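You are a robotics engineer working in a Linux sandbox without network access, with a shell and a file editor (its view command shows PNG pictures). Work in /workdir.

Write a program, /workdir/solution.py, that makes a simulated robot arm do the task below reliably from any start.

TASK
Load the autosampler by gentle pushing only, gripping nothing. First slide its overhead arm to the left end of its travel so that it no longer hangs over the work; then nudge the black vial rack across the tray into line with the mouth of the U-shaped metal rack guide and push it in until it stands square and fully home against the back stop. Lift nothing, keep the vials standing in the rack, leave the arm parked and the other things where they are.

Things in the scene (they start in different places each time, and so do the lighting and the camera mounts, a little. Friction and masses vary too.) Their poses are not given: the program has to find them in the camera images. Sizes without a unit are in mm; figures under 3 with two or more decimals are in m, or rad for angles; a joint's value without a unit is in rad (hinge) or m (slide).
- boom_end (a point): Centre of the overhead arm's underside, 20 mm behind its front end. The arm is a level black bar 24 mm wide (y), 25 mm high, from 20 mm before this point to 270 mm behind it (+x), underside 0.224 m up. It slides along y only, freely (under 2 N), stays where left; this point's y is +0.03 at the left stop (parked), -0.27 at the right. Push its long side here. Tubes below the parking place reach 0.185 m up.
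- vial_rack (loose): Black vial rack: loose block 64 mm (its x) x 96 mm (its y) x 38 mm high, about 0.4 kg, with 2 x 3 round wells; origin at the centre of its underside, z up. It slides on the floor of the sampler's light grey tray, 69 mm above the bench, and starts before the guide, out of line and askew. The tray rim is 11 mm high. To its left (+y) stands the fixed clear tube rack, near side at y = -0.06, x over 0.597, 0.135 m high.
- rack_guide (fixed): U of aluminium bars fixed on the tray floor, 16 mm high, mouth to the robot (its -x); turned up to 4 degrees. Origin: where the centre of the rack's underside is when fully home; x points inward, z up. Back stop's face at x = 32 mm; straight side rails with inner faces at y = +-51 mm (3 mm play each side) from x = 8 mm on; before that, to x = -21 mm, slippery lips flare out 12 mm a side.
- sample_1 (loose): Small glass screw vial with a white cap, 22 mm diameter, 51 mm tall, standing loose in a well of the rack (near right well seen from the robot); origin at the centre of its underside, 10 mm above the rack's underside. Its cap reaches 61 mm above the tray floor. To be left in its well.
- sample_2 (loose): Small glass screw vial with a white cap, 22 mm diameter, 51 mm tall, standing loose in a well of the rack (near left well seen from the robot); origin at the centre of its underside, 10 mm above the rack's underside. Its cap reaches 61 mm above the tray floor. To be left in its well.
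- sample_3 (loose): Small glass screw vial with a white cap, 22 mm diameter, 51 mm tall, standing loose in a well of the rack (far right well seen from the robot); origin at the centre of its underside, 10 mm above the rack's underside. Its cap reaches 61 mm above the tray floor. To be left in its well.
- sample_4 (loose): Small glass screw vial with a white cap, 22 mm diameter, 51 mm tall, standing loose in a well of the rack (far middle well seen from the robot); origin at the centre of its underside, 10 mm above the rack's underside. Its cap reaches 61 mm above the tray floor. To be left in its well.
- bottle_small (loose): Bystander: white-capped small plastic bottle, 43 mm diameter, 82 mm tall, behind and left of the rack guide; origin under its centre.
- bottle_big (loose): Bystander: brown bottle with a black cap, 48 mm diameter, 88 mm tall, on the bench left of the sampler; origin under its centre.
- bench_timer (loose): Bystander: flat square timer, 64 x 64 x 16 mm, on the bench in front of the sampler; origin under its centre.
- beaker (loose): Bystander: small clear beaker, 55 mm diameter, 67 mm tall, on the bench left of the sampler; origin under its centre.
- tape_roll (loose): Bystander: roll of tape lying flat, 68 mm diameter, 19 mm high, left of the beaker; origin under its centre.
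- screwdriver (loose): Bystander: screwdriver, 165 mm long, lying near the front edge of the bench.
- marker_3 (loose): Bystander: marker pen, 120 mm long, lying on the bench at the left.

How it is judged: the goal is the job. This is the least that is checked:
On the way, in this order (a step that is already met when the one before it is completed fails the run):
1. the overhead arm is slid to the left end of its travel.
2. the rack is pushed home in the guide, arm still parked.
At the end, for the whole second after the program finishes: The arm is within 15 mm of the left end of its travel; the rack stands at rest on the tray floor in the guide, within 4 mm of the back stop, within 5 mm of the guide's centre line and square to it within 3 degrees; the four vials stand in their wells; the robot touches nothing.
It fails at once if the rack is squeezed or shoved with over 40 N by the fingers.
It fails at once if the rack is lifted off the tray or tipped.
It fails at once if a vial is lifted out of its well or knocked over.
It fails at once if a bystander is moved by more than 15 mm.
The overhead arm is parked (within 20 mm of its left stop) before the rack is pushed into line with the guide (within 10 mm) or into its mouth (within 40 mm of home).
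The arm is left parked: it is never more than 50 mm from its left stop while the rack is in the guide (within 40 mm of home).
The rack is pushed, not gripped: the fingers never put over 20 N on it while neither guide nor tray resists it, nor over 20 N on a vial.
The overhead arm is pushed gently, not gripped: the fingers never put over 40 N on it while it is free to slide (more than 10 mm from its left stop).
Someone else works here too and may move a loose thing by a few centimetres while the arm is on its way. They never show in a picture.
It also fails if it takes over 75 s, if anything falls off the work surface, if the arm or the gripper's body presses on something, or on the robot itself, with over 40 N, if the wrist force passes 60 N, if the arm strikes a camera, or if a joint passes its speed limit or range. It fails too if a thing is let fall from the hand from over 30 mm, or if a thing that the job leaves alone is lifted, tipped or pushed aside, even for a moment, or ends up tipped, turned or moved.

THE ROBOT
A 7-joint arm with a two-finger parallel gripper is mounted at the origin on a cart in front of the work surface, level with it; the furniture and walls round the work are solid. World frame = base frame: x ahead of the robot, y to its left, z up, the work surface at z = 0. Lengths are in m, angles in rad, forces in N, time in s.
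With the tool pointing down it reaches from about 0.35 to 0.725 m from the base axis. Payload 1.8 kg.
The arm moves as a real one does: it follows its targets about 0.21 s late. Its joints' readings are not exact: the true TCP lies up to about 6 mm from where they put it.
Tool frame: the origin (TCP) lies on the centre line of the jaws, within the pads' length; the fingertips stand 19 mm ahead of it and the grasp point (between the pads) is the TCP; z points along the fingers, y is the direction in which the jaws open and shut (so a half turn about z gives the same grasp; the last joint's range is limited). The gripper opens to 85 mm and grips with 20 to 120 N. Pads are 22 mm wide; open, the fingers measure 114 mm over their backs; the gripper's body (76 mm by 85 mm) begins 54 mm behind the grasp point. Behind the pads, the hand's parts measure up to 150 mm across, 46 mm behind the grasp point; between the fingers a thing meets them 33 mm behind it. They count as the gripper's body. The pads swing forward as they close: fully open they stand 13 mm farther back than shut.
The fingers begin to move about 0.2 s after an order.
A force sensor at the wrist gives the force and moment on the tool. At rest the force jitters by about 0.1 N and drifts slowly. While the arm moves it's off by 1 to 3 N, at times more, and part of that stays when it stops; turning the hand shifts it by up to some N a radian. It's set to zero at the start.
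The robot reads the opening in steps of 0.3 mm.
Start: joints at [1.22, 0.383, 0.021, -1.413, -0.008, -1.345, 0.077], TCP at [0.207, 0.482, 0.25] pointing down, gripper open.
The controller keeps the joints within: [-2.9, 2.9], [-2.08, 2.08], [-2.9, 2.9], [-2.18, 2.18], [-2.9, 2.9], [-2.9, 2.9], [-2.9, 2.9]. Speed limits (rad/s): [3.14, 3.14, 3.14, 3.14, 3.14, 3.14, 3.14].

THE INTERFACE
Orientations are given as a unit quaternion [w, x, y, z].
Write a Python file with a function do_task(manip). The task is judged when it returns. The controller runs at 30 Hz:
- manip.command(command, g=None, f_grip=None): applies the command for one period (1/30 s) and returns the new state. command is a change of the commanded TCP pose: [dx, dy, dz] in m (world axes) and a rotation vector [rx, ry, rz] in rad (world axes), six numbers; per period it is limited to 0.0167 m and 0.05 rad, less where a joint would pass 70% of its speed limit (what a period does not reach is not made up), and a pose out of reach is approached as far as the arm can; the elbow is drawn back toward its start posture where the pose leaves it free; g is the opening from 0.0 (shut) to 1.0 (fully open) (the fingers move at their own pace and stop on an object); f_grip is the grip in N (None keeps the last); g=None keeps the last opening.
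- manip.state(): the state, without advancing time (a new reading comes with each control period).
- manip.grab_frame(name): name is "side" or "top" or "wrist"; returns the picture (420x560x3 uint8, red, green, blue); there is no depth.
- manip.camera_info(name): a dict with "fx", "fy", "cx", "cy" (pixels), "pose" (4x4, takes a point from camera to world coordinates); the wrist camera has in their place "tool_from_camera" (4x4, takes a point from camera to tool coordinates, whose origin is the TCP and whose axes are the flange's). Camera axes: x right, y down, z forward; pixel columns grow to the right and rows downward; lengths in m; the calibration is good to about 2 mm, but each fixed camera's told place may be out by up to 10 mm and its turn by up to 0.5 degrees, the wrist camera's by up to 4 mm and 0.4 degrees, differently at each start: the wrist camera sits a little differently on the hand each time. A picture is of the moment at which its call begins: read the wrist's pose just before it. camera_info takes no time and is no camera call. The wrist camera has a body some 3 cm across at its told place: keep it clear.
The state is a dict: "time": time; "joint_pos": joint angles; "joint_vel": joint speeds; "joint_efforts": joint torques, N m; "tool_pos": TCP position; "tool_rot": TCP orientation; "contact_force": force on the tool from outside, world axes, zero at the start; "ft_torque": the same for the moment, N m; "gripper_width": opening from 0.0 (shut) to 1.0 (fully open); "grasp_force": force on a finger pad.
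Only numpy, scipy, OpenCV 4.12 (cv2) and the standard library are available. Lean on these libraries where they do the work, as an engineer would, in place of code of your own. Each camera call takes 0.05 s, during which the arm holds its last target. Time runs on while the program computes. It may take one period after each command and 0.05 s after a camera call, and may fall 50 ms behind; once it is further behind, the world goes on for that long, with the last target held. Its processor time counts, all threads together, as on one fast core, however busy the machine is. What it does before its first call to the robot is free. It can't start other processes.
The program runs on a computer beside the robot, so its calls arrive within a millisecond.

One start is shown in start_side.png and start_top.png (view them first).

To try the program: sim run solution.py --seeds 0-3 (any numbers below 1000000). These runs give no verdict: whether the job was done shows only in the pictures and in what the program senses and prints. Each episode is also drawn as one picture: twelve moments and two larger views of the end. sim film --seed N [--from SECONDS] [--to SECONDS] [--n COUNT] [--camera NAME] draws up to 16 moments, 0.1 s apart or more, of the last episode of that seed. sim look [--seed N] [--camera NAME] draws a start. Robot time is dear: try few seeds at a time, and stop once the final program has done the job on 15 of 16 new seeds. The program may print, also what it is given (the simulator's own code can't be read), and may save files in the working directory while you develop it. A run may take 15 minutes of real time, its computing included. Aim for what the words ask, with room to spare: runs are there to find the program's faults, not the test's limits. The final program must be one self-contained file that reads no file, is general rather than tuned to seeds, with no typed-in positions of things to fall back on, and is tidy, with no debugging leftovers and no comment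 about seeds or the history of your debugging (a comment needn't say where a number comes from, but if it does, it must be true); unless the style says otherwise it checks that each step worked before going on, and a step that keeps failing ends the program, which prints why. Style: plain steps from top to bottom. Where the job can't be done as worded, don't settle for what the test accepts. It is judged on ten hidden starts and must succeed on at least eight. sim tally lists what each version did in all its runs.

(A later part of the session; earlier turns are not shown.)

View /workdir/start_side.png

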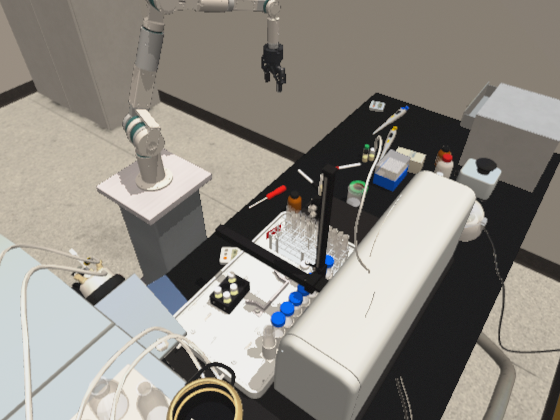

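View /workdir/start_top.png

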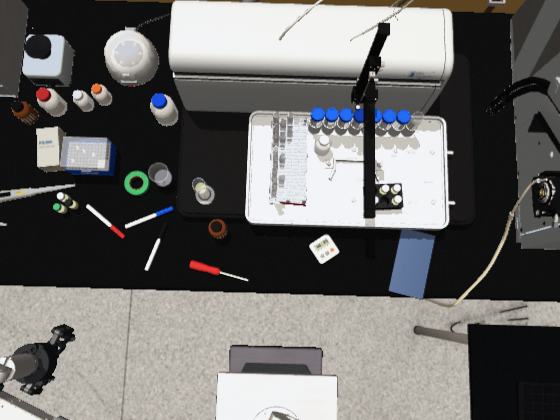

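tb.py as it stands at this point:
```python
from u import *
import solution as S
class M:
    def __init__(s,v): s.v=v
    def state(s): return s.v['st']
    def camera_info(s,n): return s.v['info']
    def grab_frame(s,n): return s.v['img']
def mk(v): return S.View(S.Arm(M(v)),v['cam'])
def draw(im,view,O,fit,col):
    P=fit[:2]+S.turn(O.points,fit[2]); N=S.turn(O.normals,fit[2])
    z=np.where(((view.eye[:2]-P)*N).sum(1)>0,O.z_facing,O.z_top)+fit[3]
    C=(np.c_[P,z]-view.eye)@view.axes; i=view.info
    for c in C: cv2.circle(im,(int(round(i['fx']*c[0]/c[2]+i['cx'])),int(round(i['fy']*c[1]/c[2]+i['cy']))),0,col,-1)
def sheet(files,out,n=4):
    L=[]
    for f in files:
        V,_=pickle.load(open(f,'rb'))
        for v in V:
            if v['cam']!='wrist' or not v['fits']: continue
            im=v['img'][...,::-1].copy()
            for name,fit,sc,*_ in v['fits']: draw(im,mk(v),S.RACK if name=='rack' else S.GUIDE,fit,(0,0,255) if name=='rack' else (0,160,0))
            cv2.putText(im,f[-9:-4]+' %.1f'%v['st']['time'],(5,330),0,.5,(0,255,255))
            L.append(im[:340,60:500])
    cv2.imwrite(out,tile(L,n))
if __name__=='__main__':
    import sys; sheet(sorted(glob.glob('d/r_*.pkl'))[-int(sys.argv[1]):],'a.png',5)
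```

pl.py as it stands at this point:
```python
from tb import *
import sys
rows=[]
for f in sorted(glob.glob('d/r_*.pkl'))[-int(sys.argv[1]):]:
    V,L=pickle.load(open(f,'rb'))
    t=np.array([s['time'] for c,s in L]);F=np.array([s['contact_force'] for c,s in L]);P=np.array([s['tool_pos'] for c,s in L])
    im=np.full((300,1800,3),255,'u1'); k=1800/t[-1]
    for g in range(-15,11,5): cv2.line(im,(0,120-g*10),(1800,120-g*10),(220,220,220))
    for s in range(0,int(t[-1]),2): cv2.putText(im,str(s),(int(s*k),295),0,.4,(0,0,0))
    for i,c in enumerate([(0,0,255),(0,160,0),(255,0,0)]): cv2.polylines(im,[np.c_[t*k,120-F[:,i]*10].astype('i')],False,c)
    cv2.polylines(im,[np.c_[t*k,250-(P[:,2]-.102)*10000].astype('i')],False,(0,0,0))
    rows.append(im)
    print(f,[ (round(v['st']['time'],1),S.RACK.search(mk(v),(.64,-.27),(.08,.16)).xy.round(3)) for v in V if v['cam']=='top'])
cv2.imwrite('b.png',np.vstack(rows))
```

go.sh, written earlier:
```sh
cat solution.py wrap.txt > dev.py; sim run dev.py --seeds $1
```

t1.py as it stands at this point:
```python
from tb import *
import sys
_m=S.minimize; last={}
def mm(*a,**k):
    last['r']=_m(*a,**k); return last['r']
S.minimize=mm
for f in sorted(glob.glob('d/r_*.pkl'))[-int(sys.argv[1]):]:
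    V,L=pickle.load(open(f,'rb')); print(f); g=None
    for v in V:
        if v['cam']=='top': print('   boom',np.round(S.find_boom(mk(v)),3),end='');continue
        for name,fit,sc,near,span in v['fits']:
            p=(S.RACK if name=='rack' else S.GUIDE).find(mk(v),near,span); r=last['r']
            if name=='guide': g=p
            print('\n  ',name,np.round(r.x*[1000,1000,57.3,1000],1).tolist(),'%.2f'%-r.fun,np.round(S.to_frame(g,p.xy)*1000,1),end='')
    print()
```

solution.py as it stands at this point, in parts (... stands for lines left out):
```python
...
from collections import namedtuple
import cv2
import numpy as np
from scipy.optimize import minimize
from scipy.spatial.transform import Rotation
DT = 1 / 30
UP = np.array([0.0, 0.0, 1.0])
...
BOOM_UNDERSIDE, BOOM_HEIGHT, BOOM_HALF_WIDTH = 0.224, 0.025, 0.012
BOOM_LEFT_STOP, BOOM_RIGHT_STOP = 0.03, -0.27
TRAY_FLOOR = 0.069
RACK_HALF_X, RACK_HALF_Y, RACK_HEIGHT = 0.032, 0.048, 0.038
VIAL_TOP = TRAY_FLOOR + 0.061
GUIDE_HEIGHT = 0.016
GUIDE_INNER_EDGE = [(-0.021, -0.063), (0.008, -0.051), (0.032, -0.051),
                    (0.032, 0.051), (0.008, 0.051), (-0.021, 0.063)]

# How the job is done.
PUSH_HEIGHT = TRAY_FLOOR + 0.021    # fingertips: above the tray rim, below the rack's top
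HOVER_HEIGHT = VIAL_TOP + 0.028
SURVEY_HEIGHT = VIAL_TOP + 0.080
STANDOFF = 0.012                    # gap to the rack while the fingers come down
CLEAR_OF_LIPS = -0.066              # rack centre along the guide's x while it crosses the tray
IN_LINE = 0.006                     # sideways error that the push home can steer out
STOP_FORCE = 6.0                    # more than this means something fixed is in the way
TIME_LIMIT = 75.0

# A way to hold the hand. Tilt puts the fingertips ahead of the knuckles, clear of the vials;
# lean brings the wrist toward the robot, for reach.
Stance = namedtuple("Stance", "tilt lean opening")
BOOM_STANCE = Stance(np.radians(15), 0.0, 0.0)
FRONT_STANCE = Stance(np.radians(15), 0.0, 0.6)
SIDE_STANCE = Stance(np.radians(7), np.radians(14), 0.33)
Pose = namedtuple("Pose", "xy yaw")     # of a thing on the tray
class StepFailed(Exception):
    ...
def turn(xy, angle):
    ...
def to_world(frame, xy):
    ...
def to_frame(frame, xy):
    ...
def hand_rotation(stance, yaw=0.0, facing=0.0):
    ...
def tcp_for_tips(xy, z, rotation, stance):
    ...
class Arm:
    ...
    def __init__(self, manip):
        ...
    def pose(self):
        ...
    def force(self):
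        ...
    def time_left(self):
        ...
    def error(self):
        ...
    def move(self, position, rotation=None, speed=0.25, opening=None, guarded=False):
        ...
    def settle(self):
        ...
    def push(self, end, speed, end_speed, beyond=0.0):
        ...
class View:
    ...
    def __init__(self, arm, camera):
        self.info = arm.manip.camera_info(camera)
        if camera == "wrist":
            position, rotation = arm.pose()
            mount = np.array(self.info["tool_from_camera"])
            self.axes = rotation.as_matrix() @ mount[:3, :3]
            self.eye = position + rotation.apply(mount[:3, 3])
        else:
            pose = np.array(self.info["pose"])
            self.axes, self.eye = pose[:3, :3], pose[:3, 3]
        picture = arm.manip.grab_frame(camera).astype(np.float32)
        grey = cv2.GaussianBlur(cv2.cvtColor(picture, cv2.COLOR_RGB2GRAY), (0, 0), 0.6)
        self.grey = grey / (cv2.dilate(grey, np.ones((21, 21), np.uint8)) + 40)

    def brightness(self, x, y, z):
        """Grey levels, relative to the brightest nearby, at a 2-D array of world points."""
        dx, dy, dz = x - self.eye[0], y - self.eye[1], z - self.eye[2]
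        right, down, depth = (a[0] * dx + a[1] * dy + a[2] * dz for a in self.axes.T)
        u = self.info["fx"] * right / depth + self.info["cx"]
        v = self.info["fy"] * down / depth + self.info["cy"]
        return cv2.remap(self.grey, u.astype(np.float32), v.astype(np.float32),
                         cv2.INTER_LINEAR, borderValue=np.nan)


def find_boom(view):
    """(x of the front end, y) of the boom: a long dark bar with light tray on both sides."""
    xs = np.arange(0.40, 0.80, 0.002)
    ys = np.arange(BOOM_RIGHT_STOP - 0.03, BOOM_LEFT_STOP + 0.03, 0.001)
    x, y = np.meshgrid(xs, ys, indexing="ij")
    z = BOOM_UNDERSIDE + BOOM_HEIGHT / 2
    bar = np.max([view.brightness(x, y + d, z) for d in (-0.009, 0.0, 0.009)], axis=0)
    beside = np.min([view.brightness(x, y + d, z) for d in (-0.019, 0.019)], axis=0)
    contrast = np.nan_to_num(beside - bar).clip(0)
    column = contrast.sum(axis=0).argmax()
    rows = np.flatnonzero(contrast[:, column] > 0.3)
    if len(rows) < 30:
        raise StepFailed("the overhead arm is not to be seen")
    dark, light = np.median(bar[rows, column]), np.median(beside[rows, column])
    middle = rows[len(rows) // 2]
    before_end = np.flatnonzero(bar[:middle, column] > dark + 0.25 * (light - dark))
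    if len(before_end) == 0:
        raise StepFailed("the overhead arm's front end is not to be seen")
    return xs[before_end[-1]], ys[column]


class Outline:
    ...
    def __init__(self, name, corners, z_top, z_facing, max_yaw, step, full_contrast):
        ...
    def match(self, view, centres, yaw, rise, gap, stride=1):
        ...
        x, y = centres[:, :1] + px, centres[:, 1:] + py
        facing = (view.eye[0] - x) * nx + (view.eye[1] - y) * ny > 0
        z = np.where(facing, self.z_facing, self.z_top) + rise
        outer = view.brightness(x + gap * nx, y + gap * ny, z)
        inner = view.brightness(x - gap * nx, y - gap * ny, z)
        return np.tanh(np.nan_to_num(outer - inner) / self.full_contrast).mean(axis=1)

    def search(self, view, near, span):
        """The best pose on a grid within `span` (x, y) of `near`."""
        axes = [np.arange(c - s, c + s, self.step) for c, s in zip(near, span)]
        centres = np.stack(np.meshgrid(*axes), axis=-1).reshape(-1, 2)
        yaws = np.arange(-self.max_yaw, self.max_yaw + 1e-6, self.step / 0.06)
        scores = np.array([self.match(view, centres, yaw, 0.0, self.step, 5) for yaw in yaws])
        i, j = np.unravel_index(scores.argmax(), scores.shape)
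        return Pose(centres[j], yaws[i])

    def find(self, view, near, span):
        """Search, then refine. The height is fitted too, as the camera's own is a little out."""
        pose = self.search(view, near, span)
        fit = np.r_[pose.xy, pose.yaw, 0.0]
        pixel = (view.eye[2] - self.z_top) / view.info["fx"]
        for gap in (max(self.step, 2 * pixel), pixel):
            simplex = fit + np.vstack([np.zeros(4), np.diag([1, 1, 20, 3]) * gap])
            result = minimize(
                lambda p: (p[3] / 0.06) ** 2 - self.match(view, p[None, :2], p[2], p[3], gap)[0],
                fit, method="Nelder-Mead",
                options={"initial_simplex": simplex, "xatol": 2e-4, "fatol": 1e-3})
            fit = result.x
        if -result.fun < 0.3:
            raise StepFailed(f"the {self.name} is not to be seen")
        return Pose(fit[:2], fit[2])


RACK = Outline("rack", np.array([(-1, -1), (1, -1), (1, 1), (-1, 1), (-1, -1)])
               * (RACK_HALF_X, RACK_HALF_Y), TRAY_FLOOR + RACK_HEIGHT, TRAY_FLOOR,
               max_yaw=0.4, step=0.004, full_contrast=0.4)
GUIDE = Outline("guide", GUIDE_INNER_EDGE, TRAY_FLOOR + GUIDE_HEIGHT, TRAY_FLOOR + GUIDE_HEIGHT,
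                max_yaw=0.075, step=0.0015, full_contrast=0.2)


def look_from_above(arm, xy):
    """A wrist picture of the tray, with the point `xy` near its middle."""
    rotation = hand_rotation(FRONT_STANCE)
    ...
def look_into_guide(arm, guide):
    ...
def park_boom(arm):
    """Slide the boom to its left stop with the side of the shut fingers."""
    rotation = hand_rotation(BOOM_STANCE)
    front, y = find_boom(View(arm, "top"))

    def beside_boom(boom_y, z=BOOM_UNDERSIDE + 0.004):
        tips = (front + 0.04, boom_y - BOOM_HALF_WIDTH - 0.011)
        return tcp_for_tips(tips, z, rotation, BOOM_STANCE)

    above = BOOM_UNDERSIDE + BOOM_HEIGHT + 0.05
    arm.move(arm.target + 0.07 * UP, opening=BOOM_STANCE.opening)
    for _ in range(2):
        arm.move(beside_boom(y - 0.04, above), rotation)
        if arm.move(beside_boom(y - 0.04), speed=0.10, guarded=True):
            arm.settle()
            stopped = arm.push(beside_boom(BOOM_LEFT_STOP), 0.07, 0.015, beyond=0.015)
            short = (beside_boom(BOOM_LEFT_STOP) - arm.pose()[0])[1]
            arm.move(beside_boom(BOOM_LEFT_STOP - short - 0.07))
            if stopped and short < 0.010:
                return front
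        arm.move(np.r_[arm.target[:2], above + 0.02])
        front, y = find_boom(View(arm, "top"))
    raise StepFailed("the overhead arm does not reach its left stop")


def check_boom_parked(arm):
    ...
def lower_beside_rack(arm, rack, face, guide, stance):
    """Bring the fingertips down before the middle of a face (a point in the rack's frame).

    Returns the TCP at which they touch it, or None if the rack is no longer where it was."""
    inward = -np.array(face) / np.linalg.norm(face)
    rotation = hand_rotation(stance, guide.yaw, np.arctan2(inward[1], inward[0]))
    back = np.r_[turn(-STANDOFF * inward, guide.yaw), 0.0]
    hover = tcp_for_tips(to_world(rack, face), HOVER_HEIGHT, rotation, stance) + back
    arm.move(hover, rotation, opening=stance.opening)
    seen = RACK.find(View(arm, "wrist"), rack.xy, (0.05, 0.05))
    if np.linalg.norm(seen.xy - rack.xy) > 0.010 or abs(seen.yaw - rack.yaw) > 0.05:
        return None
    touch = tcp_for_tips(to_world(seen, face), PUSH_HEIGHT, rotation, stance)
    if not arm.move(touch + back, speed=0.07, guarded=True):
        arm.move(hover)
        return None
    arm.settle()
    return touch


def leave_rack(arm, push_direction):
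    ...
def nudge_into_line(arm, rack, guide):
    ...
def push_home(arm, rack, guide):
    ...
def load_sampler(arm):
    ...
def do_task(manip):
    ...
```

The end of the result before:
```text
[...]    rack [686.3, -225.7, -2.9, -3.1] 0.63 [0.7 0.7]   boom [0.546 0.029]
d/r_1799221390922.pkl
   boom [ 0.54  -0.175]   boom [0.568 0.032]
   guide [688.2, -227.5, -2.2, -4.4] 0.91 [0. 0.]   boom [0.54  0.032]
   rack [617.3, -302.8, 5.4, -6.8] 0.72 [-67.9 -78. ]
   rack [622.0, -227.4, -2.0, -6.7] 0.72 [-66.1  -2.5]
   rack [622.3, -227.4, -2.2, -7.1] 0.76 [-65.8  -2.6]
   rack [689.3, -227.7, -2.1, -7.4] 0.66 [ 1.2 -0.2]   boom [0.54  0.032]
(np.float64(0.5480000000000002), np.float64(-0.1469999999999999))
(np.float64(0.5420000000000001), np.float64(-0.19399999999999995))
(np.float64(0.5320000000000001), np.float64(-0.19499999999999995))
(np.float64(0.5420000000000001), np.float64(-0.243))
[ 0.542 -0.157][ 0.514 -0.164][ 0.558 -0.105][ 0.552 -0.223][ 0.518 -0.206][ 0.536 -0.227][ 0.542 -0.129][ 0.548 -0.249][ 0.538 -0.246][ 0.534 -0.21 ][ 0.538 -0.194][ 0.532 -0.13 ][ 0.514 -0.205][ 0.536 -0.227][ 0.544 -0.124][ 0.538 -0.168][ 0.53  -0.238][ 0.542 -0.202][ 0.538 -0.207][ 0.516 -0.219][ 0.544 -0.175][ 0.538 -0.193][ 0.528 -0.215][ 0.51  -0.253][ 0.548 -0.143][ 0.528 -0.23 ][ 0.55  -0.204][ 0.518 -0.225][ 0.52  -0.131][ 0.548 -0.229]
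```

```bash
cd /workdir; python3 - <<'E'
s=open('solution.py').read()
def rep(a,b):
    global s
    assert s.count(a)==1,a
    s=s.replace(a,b)
rep('''        grey = cv2.GaussianBlur(cv2.cvtColor(picture, cv2.COLOR_RGB2GRAY), (0, 0), 0.6)
        self.grey = grey / (cv2.dilate(grey, np.ones((21, 21), np.uint8)) + 40)
''','''        self.grey = cv2.GaussianBlur(cv2.cvtColor(picture, cv2.COLOR_RGB2GRAY), (0, 0), 0.6)
        # Relative to the brightest pixel nearby, edges show as well in shadow as in the light.
        self.levelled = self.grey / (cv2.dilate(self.grey, np.ones((21, 21), np.uint8)) + 40)
''')
rep('''    def brightness(self, x, y, z):
        """Grey levels, relative to the brightest nearby, at a 2-D array of world points."""''','''    def read(self, image, x, y, z):
        """The image's values at a 2-D array of world points; NaN outside the picture."""''')
rep("cv2.remap(self.grey,","cv2.remap(image,")
s=s.replace("view.brightness(x, y + d","view.read(view.grey, x, y + d").replace("view.brightness(x","view.read(view.levelled, x")
rep("np.nan_to_num(beside - bar).clip(0)","np.nan_to_num((beside - bar) / (beside + bar + 20)).clip(0)")
rep('''        front, y = find_boom(View(arm, "top"))
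    raise''','''        y = find_boom(View(arm, "top"))[1]
    raise''')
open('solution.py','w').write(s)
E
sh go.sh 13,20,25,31; python3 tb.py 4
```

View /workdir/a.png

```text
seed 13: ran (38.94 s, 0.38 s of it while the program computed)
  peaks (forces smoothed over 0.04 s; joint_speed as a share of its limit): {'wrist_N': 10.68, 'joint_speed': 0.39}
  printed:
      t=12.9 push True at [572.2   7.5 244.5] end [572.5   7.  243.5] F [-2.5 -6.2 -2.1] [1.4 0.7 1.3] q4 -1.53
      t=16.2 guide [ 689.4 -187.9   -1.6   -0.7] score 0.92
      t=16.4 rack [ 615.4 -209.1   -7.2   -3.1] score 0.65
    the rack is 73.5 mm from home, -23.2 mm off line and -5.6 degrees askew
      t=18.8 rack [ 618.2 -207.6   -7.2   -1.3] score 0.68
      t=22.2 push False at [ 608.5 -247.3  106.6] end [ 608.3 -245.3  106.2] F [-1.1 -1.8 -1. ] [0.9 0.5 1.1] q4 -1.38
      t=26.6 rack [ 612.2 -186.8   -1.9   -2.9] score 0.64
    the rack is 77.2 mm from home, -1.1 mm off line and -0.3 degrees askew
      t=27.6 rack [ 612.2 -186.8   -1.8   -3.1] score 0.70
      t=31.6 push False at [ 607.8 -184.9  102.1] end [ 612.8 -185.8  102. ] F [-1.7 -1.1 -0.7] [0.2 0.9 1.5] q4 -1.51
      t=34.6 push True at [ 645.4 -186.8  101.9] end [ 642.8 -186.6  102. ] F [-6.3 -0.5 -1.1] [0.6 1.8 3.1] q4 -1.39
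      t=37.6 rack [ 690.4 -188.2   -1.5   -3.1] score 0.63
    the rack is -0.9 mm from home, -0.3 mm off line and 0.1 degrees askew
    Done: the overhead arm is parked and the rack is home.
    d/r_1799221553485.pkl
seed 20: ran (41.8 s, 0.37 s of it while the program computed)
  peaks (forces smoothed over 0.04 s; joint_speed as a share of its limit): {'wrist_N': 11.3, 'joint_speed': 0.41}
  printed:
      t=13.1 push True at [564.2   7.5 244.5] end [564.5   7.  243.5] F [-2.9 -6.3 -2.7] [0.8 0.7 2.1] q4 -1.56
      t=17.3 guide [ 685.4 -213.2    0.    -2.1] score 0.72
      t=17.4 rack [ 617.3 -307.     7.5   -3.2] score 0.60
    the rack is 68.1 mm from home, -93.8 mm off line and 7.5 degrees askew
      t=19.9 rack [ 618.8 -308.4    7.5   -2.8] score 0.67
      t=25.4 push False at [ 616.4 -277.6  106. ] end [ 616.9 -275.7  106.2] F [-0.8 -2.4 -0.8] [1.1 0.2 2.6] q4 -1.28
      t=29.8 rack [ 6.193e+02 -2.149e+02  1.000e-01 -3.200e+00] score 0.60
    the rack is 66.1 mm from home, -1.8 mm off line and 0.1 degrees askew
      t=30.7 rack [ 6.195e+02 -2.152e+02  3.000e-01 -3.200e+00] score 0.63
      t=34.3 push False at [ 604.3 -212.4  102.2] end [ 608.9 -213.5  102. ] F [-2.4 -1.4 -0.6] [0.3 0.8 1.6] q4 -1.49
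      t=37.4 push True at [ 642.1 -213.7  101.9] end [ 638.9 -213.5  102. ] F [-6.7 -0.8 -2.4] [0.8 1.8 2. ] q4 -1.36
      t=40.5 rack [ 6.861e+02 -2.135e+02  3.000e-01 -3.400e+00] score 0.57
    the rack is -0.7 mm from home, -0.3 mm off line and 0.3 degrees askew
    Done: the overhead arm is parked and the rack is home.
    d/r_1799221555710.pkl
seed 25: ran (39.68 s, 0.41 s of it while the program computed)
  peaks (forces smoothed over 0.04 s; joint_speed as a share of its limit): {'wrist_N': 11.9, 'joint_speed': 0.39}
  printed:
      t=12.3 push True at [558.3   7.5 244.4] end [558.5   7.  243.5] F [-1.1 -6.5 -3.4] [1.3 0.8 1.3] q4 -1.57
      t=16.2 guide [ 683.8 -241.7   -0.7   -1.7] score 0.80
      t=16.4 rack [ 614.2 -290.2    4.9   -4.5] score 0.66
    the rack is 69.0 mm from home, -49.4 mm off line and 5.7 degrees askew
      t=18.8 rack [ 614.2 -293.1    4.4    8.3] score 0.41
      t=23.0 push False at [ 612.4 -306.6  106. ] end [ 612.5 -304.9  106.2] F [-1.8 -1.9 -1.5] [0.7 0.3 1.6] q4 -1.24
      t=27.4 rack [ 6.169e+02 -2.409e+02 -5.000e-01 -4.400e+00] score 0.66
    the rack is 67.0 mm from home, -0.0 mm off line and 0.2 degrees askew
      t=28.3 rack [ 616.5 -241.2   -0.7   -4.3] score 0.67
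      t=32.0 push False at [ 602.1 -239.4  102.1] end [ 606.9 -240.9  102. ] F [-2.  -0.4 -0.5] [0.3 1.4 1.1] q4 -1.46
      t=35.3 push True at [ 641.6 -241.5  101.9] end [ 636.9 -241.3  102. ] F [-6.6 -0.4 -2. ] [1.3 2.6 2.9] q4 -1.33
      t=38.3 rack [ 684.8 -241.6   -0.9   -3.7] score 0.60
    the rack is -1.0 mm from home, 0.2 mm off line and -0.1 degrees askew
    Done: the overhead arm is parked and the rack is home.
    d/r_1799221556696.pkl
seed 31: ran (50.05 s, 0.48 s of it while the program computed)
  peaks (forces smoothed over 0.04 s; joint_speed as a share of its limit): {'wrist_N': 12.26, 'joint_speed': 0.4}
  printed:
      t=12.7 push True at [574.2   7.5 244.5] end [574.5   7.  243.5] F [-2.2 -6.1 -2.9] [0.9 1.  1.8] q4 -1.53
      t=16.7 guide [ 6.920e+02 -2.446e+02 -4.000e-01 -2.300e+00] score 0.96
      t=16.8 rack [ 618.7 -307.3   -4.9   13.6] score 0.48
    the rack is 72.9 mm from home, -63.3 mm off line and -4.5 degrees askew
      t=19.3 rack [ 623.9 -309.9   -4.8   -2.4] score 0.60
      t=24.0 push False at [ 615.9 -309.6  105.9] end [ 616.2 -307.7  106.2] F [-1.2 -2.9 -1.3] [0.6 0.1 2.6] q4 -1.22
      t=28.3 rack [ 618.8 -250.4   -1.    -3.4] score 0.62
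    the rack is 73.1 mm from home, -6.3 mm off line and -0.6 degrees askew
      t=30.7 rack [ 621.5 -245.9   -0.8   -2.6] score 0.61
      t=33.8 push False at [ 617.1 -302.3  107.2] end [ 616.7 -300.7  106.2] F [-1.2 -1.2 -1.1] [0.2 0.8 0.8] q4 -1.24
      t=38.2 rack [ 6.192e+02 -2.430e+02 -5.000e-01 -4.900e+00] score 0.63
    the rack is 72.8 mm from home, 1.1 mm off line and -0.1 degrees askew
      t=39.1 rack [ 6.191e+02 -2.428e+02 -1.000e-01 -3.500e+00] score 0.62
      t=43.0 push False at [ 610.4 -243.1  102.3] end [ 615.3 -244.1  102. ] F [-2.4 -1.3 -1.3] [0.3 1.2 1.4] q4 -1.43
      t=45.7 push True at [ 646.1 -242.7  101.8] end [ 645.3 -244.3  102. ] F [-6.4 -1.2 -1.2] [0.4 2.5 3.3] q4 -1.31
      t=48.6 rack [ 6.923e+02 -2.432e+02 -6.000e-01 -3.000e+00] score 0.46
    the rack is -0.3 mm from home, 1.4 mm off line and -0.2 degrees askew
    Done: the overhead arm is parked and the rack is home.
    d/r_1799221572717.pkl
seed 13 drawn, picture: /workdir/pics/film_12_13.png
seed 20 drawn, picture: /workdir/pics/film_12_20.png
seed 25 drawn, picture: /workdir/pics/film_12_25.png
seed 31 drawn, picture: /workdir/pics/film_12_31.png
4 run
```

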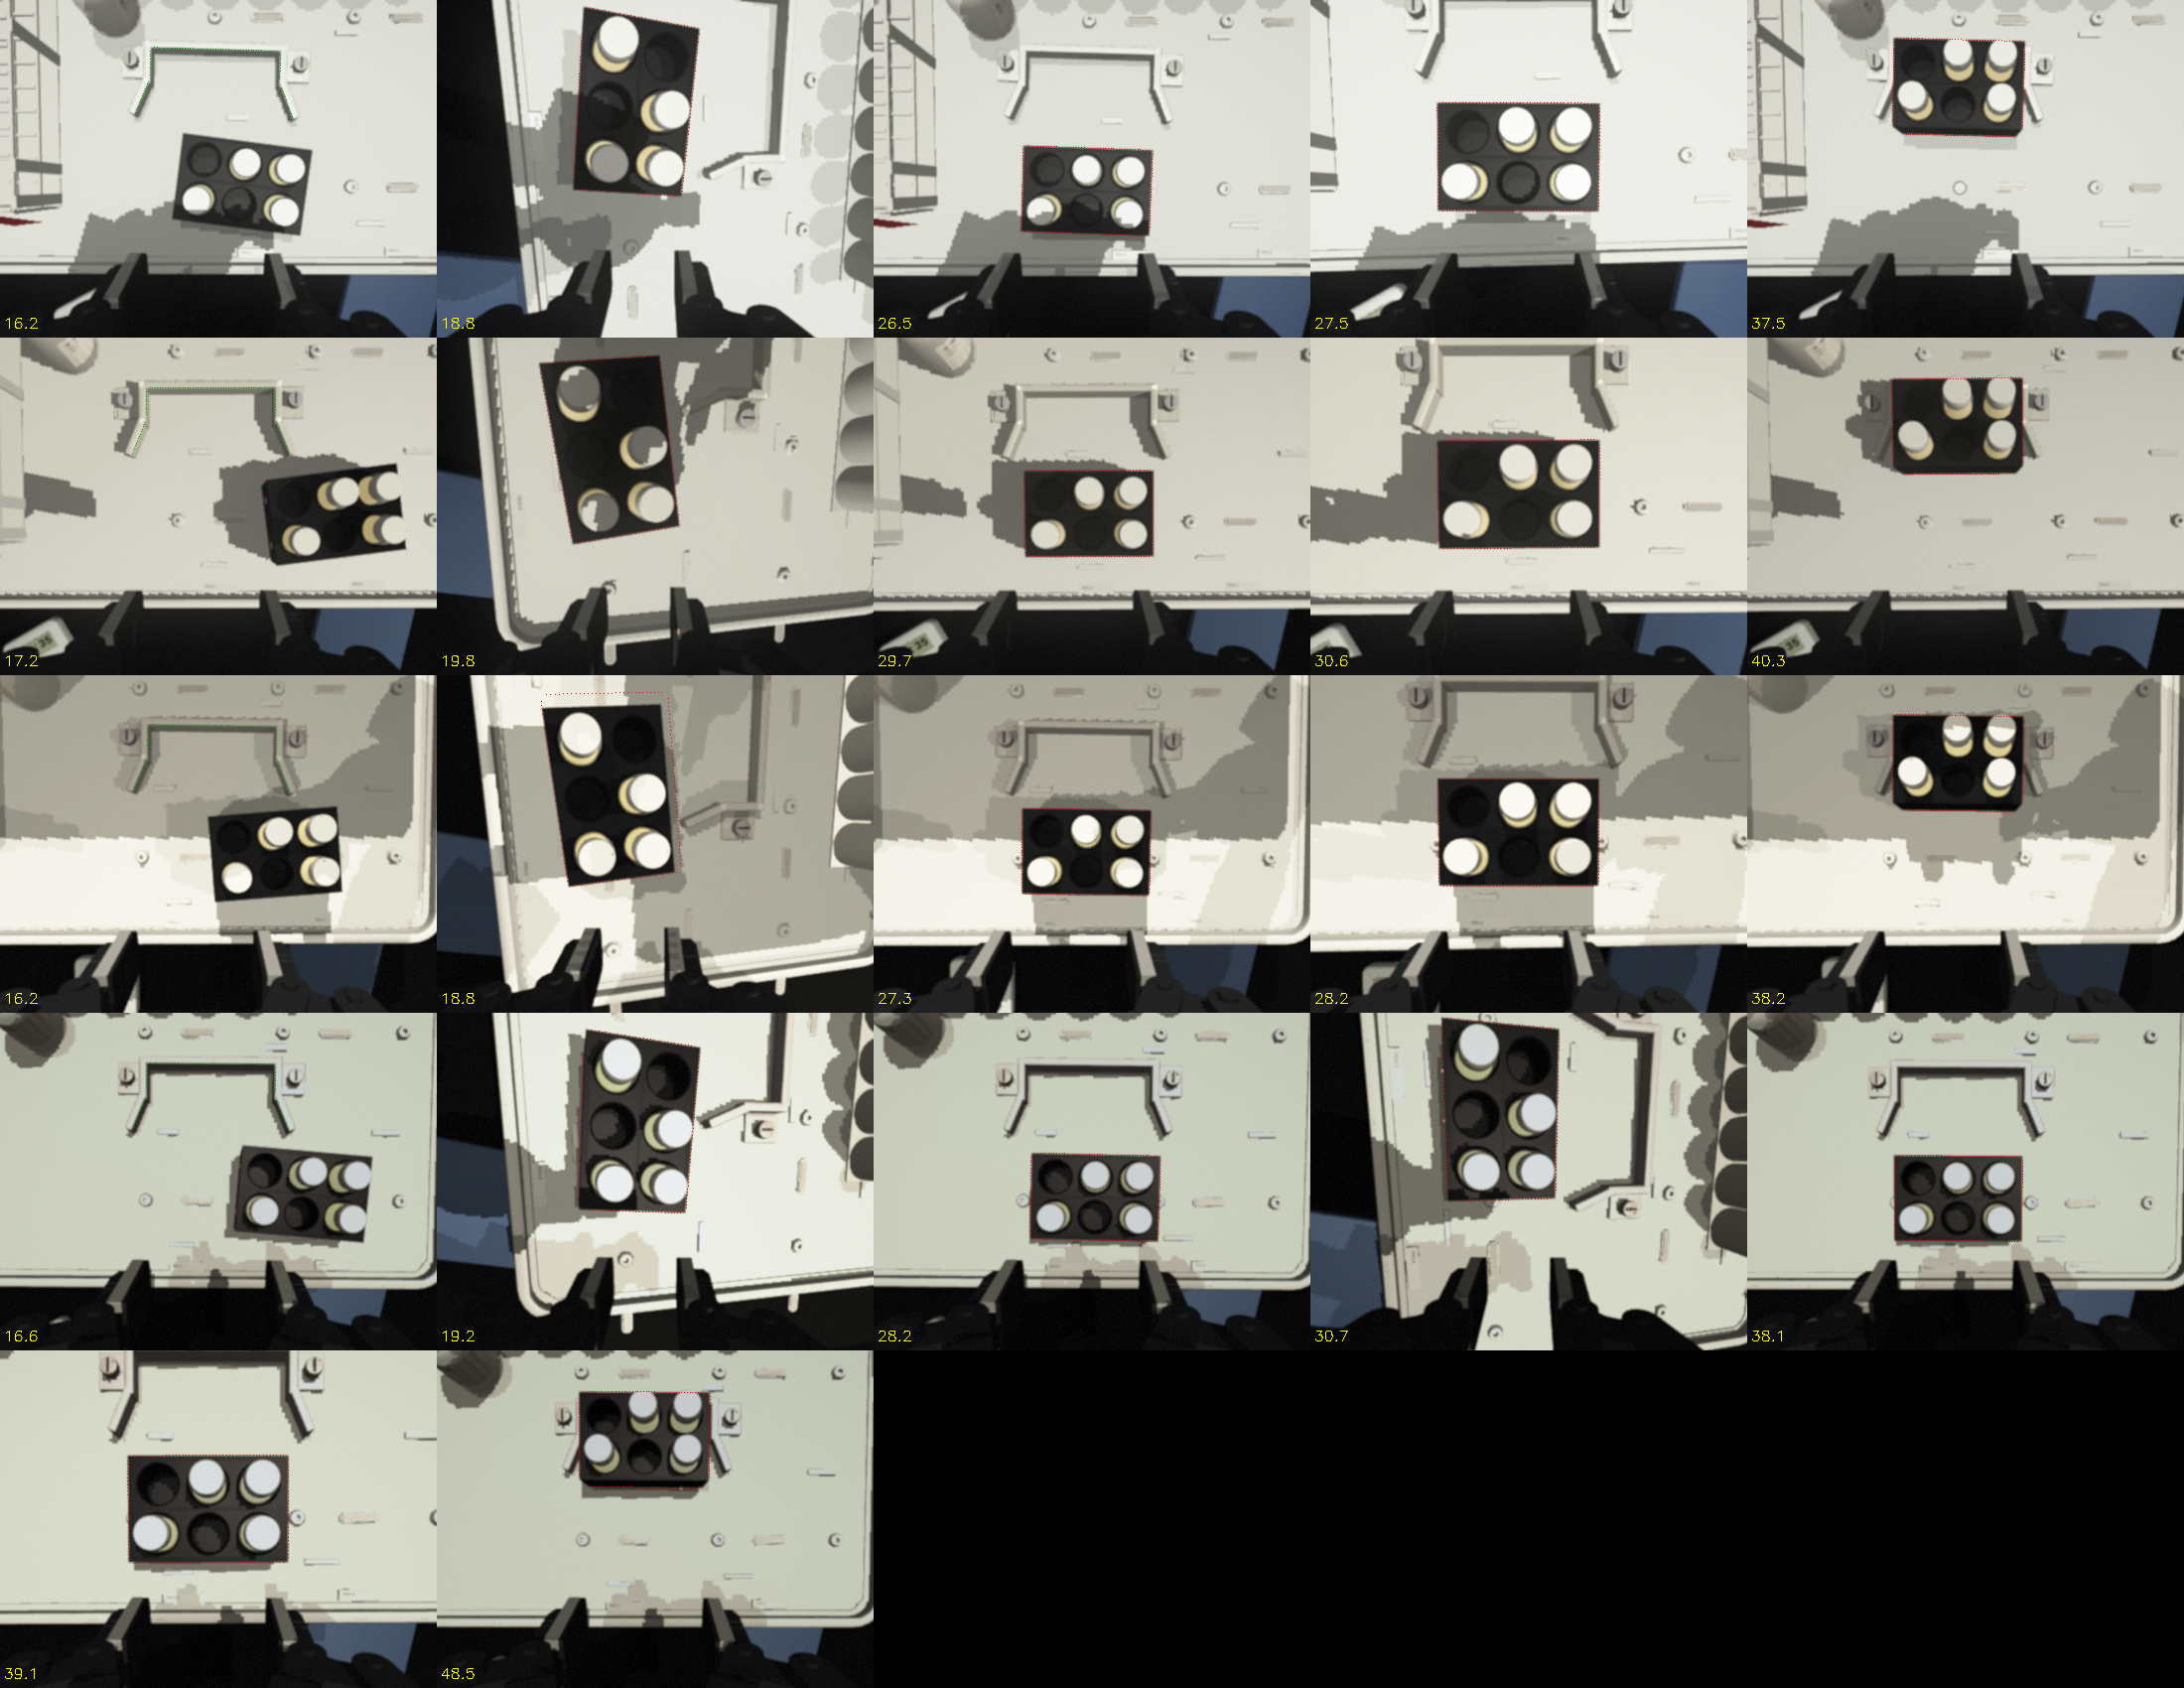

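```bash
cd /workdir; python3 - <<'E'
s=open('solution.py').read()
a=s.index('    def search(self'); b=s.index('RACK = Outline')
s=s[:a]+'''    def best_on_grid(self, view, near, span, step, yaws, rises):
        axes = [np.arange(c - s, c + s, step) for c, s in zip(near, span)]
        centres = np.stack(np.meshgrid(*axes), axis=-1).reshape(-1, 2)
        trials = [(yaw, rise) for yaw in yaws for rise in rises]
        scores = np.array([self.match(view, centres, *trial, step, stride=4) for trial in trials])
        i, j = np.unravel_index(scores.argmax(), scores.shape)
        return np.r_[centres[j], trials[i]]

    def search(self, view, near, span):
        """A rough pose within `span` (x, y) of `near`."""
        yaws = np.arange(-self.max_yaw, self.max_yaw + 1e-6, self.step / 0.06)
        fit = self.best_on_grid(view, near, span, self.step, yaws, [0.0])
        return Pose(fit[:2], fit[2])

    def find(self, view, near, span):
        """Search, then refine. The height is fitted too, as the camera's own is a little out."""
        rough = self.search(view, near, span)
        fit = self.best_on_grid(view, rough.xy, (0.008, 0.008), 0.001,
                                rough.yaw + np.linspace(-0.1, 0.1, 11),
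                                np.linspace(-0.009, 0.006, 6))
        pixel = (view.eye[2] - self.z_top) / view.info["fx"]
        simplex = fit + np.vstack([np.zeros(4), np.diag([1, 1, 20, 3]) * pixel])
        result = minimize(lambda p: -self.match(view, p[None, :2], p[2], p[3], pixel)[0],
                          fit, method="Nelder-Mead",
                          options={"initial_simplex": simplex, "xatol": 2e-4, "fatol": 1e-3})
        if -result.fun < 0.4:
            raise StepFailed(f"the {self.name} is not to be seen")
        return Pose(result.x[:2], result.x[2])


'''+s[b:]
s=s.replace("full_contrast=0.4","full_contrast=0.2")
open('solution.py','w').write(s)
w=open('wrap.txt').read()
w=w.replace("P.V[-1]['fits']","[v for v in P.V if v['cam']=='wrist'][-1]['fits']").replace("np.round(r.x*[1000,1000,57.3,1000],1)","np.round(r.x*[1000,1000,57.3,1000],1).tolist()")
open('wrap.txt','w').write(w)
t=open('t1.py').read().replace("        if v['cam']=='top': print('   boom',np.round(S.find_boom(mk(v)),3),end='');continue\n","        if v['cam']=='wrist': w=v\n").replace("find(mk(v),near","find(mk(w),near")
open('t1.py','w').write(t)
E
time python3 t1.py 7
```

```text
d/r_1799221369727.pkl

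   guide [682.6, -212.0, -3.1, -5.5] 0.92 [0. 0.]
   rack [613.0, -210.4, -5.5, -7.1] 0.95 [-69.5  -2.2]
   rack [613.0, -210.1, -5.5, -7.1] 0.96 [-69.7  -1.9]
   rack [682.7, -212.7, -3.2, -6.6] 0.76 [ 0.1 -0.7]
d/r_1799221385986.pkl

   guide [685.7, -226.4, -3.1, -2.2] 0.90 [0. 0.]
   rack [617.5, -211.0, 3.9, -3.7] 0.91 [-69.   11.7]
   rack [620.4, -208.4, 3.8, -3.7] 0.83 [-66.2  14.4]
   rack [616.2, -220.1, -0.0, -3.7] 0.93 [-69.7   2.5]
   rack [616.1, -220.3, -0.3, -4.1] 0.97 [-69.9   2.3]
   rack [686.3, -225.7, -2.7, -2.8] 0.83 [0.5 0.7]
d/r_1799221390922.pkl

   guide [689.1, -227.3, -2.2, -6.6] 0.91 [0. 0.]
   rack [616.9, -296.8, 5.5, -6.4] 0.84 [-69.5 -72.1]
   rack [617.4, -302.7, 5.4, -6.9] 0.94 [-68.8 -78.1]
   rack [622.0, -227.3, -2.1, -7.3] 0.95 [-67.   -2.5]
   rack [622.3, -227.5, -2.2, -7.4] 0.97 [-66.7  -2.7]
   rack [689.5, -227.6, -2.0, -7.5] 0.85 [ 0.4 -0.3]
d/r_1799221553485.pkl

   guide [689.6, -187.9, -1.6, -1.1] 0.92 [0. 0.]
   rack [615.4, -209.0, -7.2, -3.2] 0.90 [-73.6 -23.2]
   rack [618.2, -207.6, -7.2, -1.1] 0.91 [-70.8 -21.7]
   rack [612.3, -186.9, -1.9, -2.7] 0.89 [-77.3  -1.2]
   rack [612.2, -186.8, -1.8, -3.1] 0.93 [-77.4  -1.1]
   rack [690.3, -188.2, -1.5, -2.7] 0.83 [ 0.7 -0.3]
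d/r_1799221555710.pkl

   guide [685.4, -213.1, -0.0, -2.2] 0.72 [0. 0.]
   rack [617.3, -306.9, 7.6, -2.7] 0.81 [-68.1 -93.8]
   rack [618.8, -308.4, 7.6, -2.7] 0.90 [-66.6 -95.3]
   rack [619.2, -214.9, 0.2, -3.7] 0.84 [-66.2  -1.8]
   rack [619.4, -215.2, 0.1, -3.1] 0.87 [-66.1  -2.1]
   rack [686.1, -213.5, 0.4, -3.4] 0.79 [ 0.7 -0.4]
d/r_1799221556696.pkl

   guide [683.9, -241.7, -0.7, -2.0] 0.80 [0. 0.]
   rack [614.2, -290.4, 4.7, -4.5] 0.90 [-69.2 -49.6]
   rack [613.7, -295.8, 4.6, -4.2] 0.90 [-69.6 -55. ]
   rack [616.9, -241.0, -0.5, -4.5] 0.90 [-67.1  -0.1]
   rack [616.5, -241.2, -0.6, -4.3] 0.91 [-67.4  -0.3]
   rack [684.8, -241.6, -1.0, -3.9] 0.83 [0.8 0.1]
d/r_1799221572717.pkl

   guide [692.4, -244.4, -0.3, -3.2] 0.96 [0. 0.]
   rack [621.1, -314.3, -4.9, -2.5] 0.75 [-70.9 -70.3]
   rack [623.8, -309.8, -4.8, -1.7] 0.83 [-68.2 -65.8]
   rack [619.0, -250.3, -1.1, -3.7] 0.86 [-73.4  -6.3]
   rack [621.6, -245.9, -0.8, -2.6] 0.83 [-70.8  -1.9]
   rack [619.2, -242.9, -0.3, -5.3] 0.87 [-73.1   1.1]
   rack [619.1, -242.9, -0.1, -3.5] 0.85 [-73.3   1.2]
   rack [692.7, -243.2, -0.4, -3.1] 0.67 [0.3 1.2]

real	0m6.995s
user	0m7.063s
sys	0m0.579s
```

```bash
cd /workdir; sed -i 's/rack.xy) > 0.010 or/rack.xy) > 0.014 or/; s/^IN_LINE = 0.006 /IN_LINE = 0.007 /' solution.py; sh go.sh 100-105 | grep -v drawn; python3 pl.py 6
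```

```text
seed 100: ran (40.96 s, 0.76 s of it while the program computed)
  peaks (forces smoothed over 0.04 s; joint_speed as a share of its limit): {'wrist_N': 12.34, 'joint_speed': 0.39}
  printed:
      t=13.6 push True at [560.2   7.5 244.3] end [560.5   7.  243.5] F [-3.2 -6.2 -1.6] [1.7 0.7 5. ] q4 -1.57
      t=17.4 guide [687.2, -203.6, -3.3, -3.1] score 0.92
      t=17.6 rack [618.4, -246.8, 6.1, -4.7] score 0.83
    the rack is 66.2 mm from home, -47.1 mm off line and 9.4 degrees askew
      t=20.1 rack [622.0, -249.9, 6.1, -4.2] score 0.87
      t=24.2 push False at [ 618.4 -265.5  105.9] end [ 618.1 -263.7  106.2] F [-1.1 -2.4 -2.1] [0.7 0.3 1.7] q4 -1.32
      t=28.6 rack [622.5, -202.7, -4.6, -4.4] score 0.81
    the rack is 64.6 mm from home, -2.8 mm off line and -1.4 degrees askew
      t=29.6 rack [622.6, -202.2, -4.5, -4.7] score 0.76
      t=33.2 push False at [ 606.2 -196.6  102.2] end [ 610.8 -198.8  102. ] F [-2.7 -0.8 -0.4] [0.  0.6 1.4] q4 -1.51
      t=36.5 push True at [ 645.4 -200.6  101.8] end [ 640.7 -200.5  102. ] F [-6.6 -0.9 -1.1] [0.9 2.6 3.8] q4 -1.37
      t=39.5 rack [687.9, -203.7, -3.0, -4.6] score 0.70
    the rack is -0.7 mm from home, -0.1 mm off line and 0.2 degrees askew
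    Done: the overhead arm is parked and the rack is home.
    d/r_1799221729609.pkl
seed 101: ran (39.33 s, 0.66 s of it while the program computed)
  peaks (forces smoothed over 0.04 s; joint_speed as a share of its limit): {'wrist_N': 11.8, 'joint_speed': 0.44}
  printed:
      t=13.3 push True at [566.1   7.5 244.4] end [566.5   7.  243.5] F [-2.6 -6.  -1.6] [1.8 1.1 3.9] q4 -1.55
      t=16.7 guide [688.4, -220.0, 0.8, -3.8] score 0.95
      t=16.9 rack [614.7, -209.4, -1.6, -4.6] score 0.96
    the rack is 73.6 mm from home, 11.7 mm off line and -2.4 degrees askew
      t=19.4 rack [617.4, -207.4, -1.5, -2.8] score 0.85
      t=22.5 push False at [ 615.  -156.1  107.1] end [ 614.6 -158.   106.2] F [-0.9 -0.3 -0.9] [0.7 2.3 0.9] q4 -1.52
      t=26.9 rack [616.2, -217.0, 1.2, -4.0] score 0.96
    the rack is 72.2 mm from home, 4.0 mm off line and 0.3 degrees askew
      t=27.9 rack [616.3, -217.2, 1.2, -4.7] score 0.97
      t=31.8 push False at [ 607.6 -219.8  101.9] end [ 611.9 -221.3  102. ] F [-2.9 -0.9 -0.8] [0.9 1.2 3.2] q4 -1.48
      t=34.9 push True at [ 646.1 -220.5  102. ] end [ 641.9 -220.8  102. ] F [-6.1 -0.8 -4.1] [1.3 2.2 2.6] q4 -1.35
      t=38.0 rack [688.3, -218.6, 0.8, -2.7] score 0.83
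    the rack is 0.1 mm from home, 1.4 mm off line and -0.1 degrees askew
    Done: the overhead arm is parked and the rack is home.
    d/r_1799221707700.pkl
seed 102: ran (39.84 s, 0.61 s of it while the program computed)
  peaks (forces smoothed over 0.04 s; joint_speed as a share of its limit): {'wrist_N': 11.34, 'joint_speed': 0.4}
  printed:
      t=13.0 push True at [574.2   7.5 244.5] end [574.5   7.  243.5] F [-2.6 -6.2 -2.1] [0.8 0.8 1.7] q4 -1.53
      t=16.8 guide [687.8, -203.8, -1.2, -5.9] score 0.91
      t=16.9 rack [621.8, -262.0, 1.2, -7.1] score 0.85
    the rack is 64.7 mm from home, -59.6 mm off line and 2.5 degrees askew
      t=19.4 rack [620.8, -261.5, 1.4, -7.0] score 0.90
      t=23.9 push False at [ 615.5 -264.7  106.1] end [ 615.6 -262.9  106.2] F [-0.8 -1.5 -1.4] [0.7 1.  1.5] q4 -1.32
      t=28.3 rack [622.0, -202.2, -1.1, -7.2] score 0.82
    the rack is 65.9 mm from home, 0.2 mm off line and 0.1 degrees askew
      t=29.2 rack [622.0, -201.9, -1.0, -8.0] score 0.82
      t=32.9 push False at [ 606.9 -200.3  102.3] end [ 611.3 -202.   102. ] F [-1.5 -0.4 -1.1] [0.8 1.1 1. ] q4 -1.50
      t=35.5 push True at [ 641.3 -202.6  101.8] end [ 641.3 -202.6  102. ] F [-6.2 -1.2 -1.1] [0.7 1.6 3.8] q4 -1.38
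      t=38.4 rack [688.6, -203.3, -1.0, -7.5] score 0.72
    the rack is -0.8 mm from home, 0.5 mm off line and 0.3 degrees askew
    Done: the overhead arm is parked and the rack is home.
    d/r_1799221709680.pkl
seed 103: ran (39.37 s, 0.57 s of it while the program computed)
  peaks (forces smoothed over 0.04 s; joint_speed as a share of its limit): {'wrist_N': 11.2, 'joint_speed': 0.39}
  printed:
      t=11.2 push True at [564.4   7.4 244.1] end [564.5   7.  243.5] F [-1.8 -6.2 -1.9] [1.4 1.5 1. ] q4 -1.55
      t=15.1 guide [684.7, -231.5, 2.4, -4.3] score 0.91
      t=15.3 rack [618.7, -305.6, 2.5, -4.8] score 0.87
    the rack is 69.1 mm from home, -71.3 mm off line and 0.0 degrees askew
      t=17.8 rack [624.1, -306.1, 2.5, -3.9] score 0.94
      t=22.6 push False at [ 619.7 -298.   106. ] end [ 619.7 -296.2  106.2] F [-0.2 -2.2 -2. ] [1.6 0.6 1.8] q4 -1.22
      t=27.1 rack [615.8, -237.2, 2.3, -5.7] score 0.92
    the rack is 69.0 mm from home, -2.8 mm off line and -0.2 degrees askew
      t=28.0 rack [616.0, -237.1, 2.2, -5.6] score 0.94
      t=31.7 push False at [ 603.6 -234.6  102.2] end [ 608.3 -234.6  102. ] F [-2.  -1.2 -0.6] [0.2 0.7 2. ] q4 -1.46
      t=35.0 push True at [ 642.5 -233.4  101.9] end [ 638.3 -233.3  102. ] F [-6.4 -0.5 -2. ] [0.5 2.6 2.4] q4 -1.33
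      t=38.0 rack [685.4, -231.5, 2.7, -5.2] score 0.81
    the rack is -0.7 mm from home, -0.1 mm off line and 0.3 degrees askew
    Done: the overhead arm is parked and the rack is home.
    d/r_1799221711851.pkl
seed 104: ran (40.28 s, 0.71 s of it while the program computed)
  peaks (forces smoothed over 0.04 s; joint_speed as a share of its limit): {'wrist_N': 11.01, 'joint_speed': 0.4}
  printed:
      t=13.5 push True at [554.2   7.4 244.1] end [554.5   7.  243.5] F [-2.5 -6.1 -1.3] [1.3 1.  4.4] q4 -1.59
      t=17.1 guide [687.6, -196.2, -2.4, -2.2] score 0.90
      t=17.3 rack [615.4, -227.7, -1.1, -3.3] score 0.93
    the rack is 70.7 mm from home, -34.5 mm off line and 1.3 degrees askew
      t=19.7 rack [617.0, -231.6, -1.1, -3.0] score 0.86
      t=23.4 push False at [ 613.  -259.9  106.1] end [ 613.  -258.1  106.2] F [-0.7 -2.4 -1.3] [1.  0.3 1.7] q4 -1.34
      t=27.8 rack [617.7, -196.9, -2.8, -4.0] score 0.94
    the rack is 69.8 mm from home, -3.6 mm off line and -0.4 degrees askew
      t=28.7 rack [617.3, -196.6, -2.8, -3.3] score 0.92
      t=32.6 push False at [ 606.3 -190.9  102.2] end [ 610.6 -192.6  102. ] F [-2.1 -1.1 -1.1] [0.1 0.7 1. ] q4 -1.51
      t=35.8 push True at [ 645.4 -194.2  102. ] end [ 640.6 -193.9  102. ] F [-5.9 -0.9 -2.3] [0.8 2.3 2.7] q4 -1.38
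      t=38.9 rack [688.1, -197.1, -2.3, -3.6] score 0.72
    the rack is -0.5 mm from home, -0.9 mm off line and 0.1 degrees askew
    Done: the overhead arm is parked and the rack is home.
    d/r_1799221785607.pkl
seed 105: ran (40.92 s, 0.68 s of it while the program computed)
  peaks (forces smoothed over 0.04 s; joint_speed as a share of its limit): {'wrist_N': 11.0, 'joint_speed': 0.42}
  printed:
      t=11.7 push True at [572.4   7.5 244.2] end [572.5   7.  243.5] F [-1.5 -6.1 -2. ] [1.1 0.8 1.3] q4 -1.53
      t=15.7 guide [689.3, -178.5, 0.4, -3.2] score 0.96
      t=15.9 rack [618.9, -295.3, 1.2, -3.9] score 0.85
    the rack is 71.2 mm from home, -116.2 mm off line and 0.8 degrees askew
      t=18.4 rack [621.7, -291.9, 1.0, -2.5] score 0.93
      t=24.6 push False at [ 617.7 -238.6  106.2] end [ 617.7 -236.8  106.2] F [-0.8 -2.5 -1.9] [0.9 0.5 1.8] q4 -1.35
      t=29.0 rack [618.6, -179.6, 0.9, -4.7] score 0.96
    the rack is 70.7 mm from home, -0.6 mm off line and 0.5 degrees askew
      t=30.0 rack [618.6, -179.5, 0.9, -4.0] score 0.97
      t=33.8 push False at [ 607.8 -177.1  102.2] end [ 612.7 -179.   102. ] F [-2.5 -0.9 -0.8] [0.6 0.9 1.1] q4 -1.52
      t=36.6 push True at [ 643.9 -178.8  101.8] end [ 642.7 -178.8  102. ] F [-6.3 -0.6 -0.6] [0.1 1.8 3.1] q4 -1.40
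      t=39.6 rack [689.3, -178.0, 0.4, -3.1] score 0.82
    the rack is -0.0 mm from home, 0.6 mm off line and 0.0 degrees askew
    Done: the overhead arm is parked and the rack is home.
    d/r_1799221796687.pkl
6 run
d/r_1799221707700.pkl [(0.0, array([ 0.62 , -0.218])), (14.3, array([ 0.62 , -0.218])), (16.7, array([ 0.62 , -0.214])), (38.0, array([ 0.696, -0.226]))]
d/r_1799221709680.pkl [(0.0, array([ 0.632, -0.262])), (14.0, array([ 0.632, -0.262])), (16.8, array([ 0.636, -0.262])), (38.4, array([ 0.7  , -0.202]))]
d/r_1799221711851.pkl [(0.0, array([ 0.624, -0.29 ])), (12.2, array([ 0.624, -0.29 ])), (15.1, array([ 0.624, -0.29 ])), (38.0, array([ 0.688, -0.218]))]
d/r_1799221729609.pkl [(0.0, array([ 0.62 , -0.266])), (14.6, array([ 0.62 , -0.266])), (17.4, array([ 0.616, -0.238])), (39.5, array([ 0.688, -0.226]))]
d/r_1799221785607.pkl [(0.0, array([ 0.608, -0.23 ])), (14.5, array([ 0.608, -0.23 ])), (17.1, array([ 0.58 , -0.258])), (38.9, array([ 0.68 , -0.198]))]
d/r_1799221796687.pkl [(0.0, array([ 0.628, -0.282])), (12.7, array([ 0.628, -0.282])), (15.7, array([ 0.628, -0.286])), (39.6, array([ 0.7  , -0.166]))]
```

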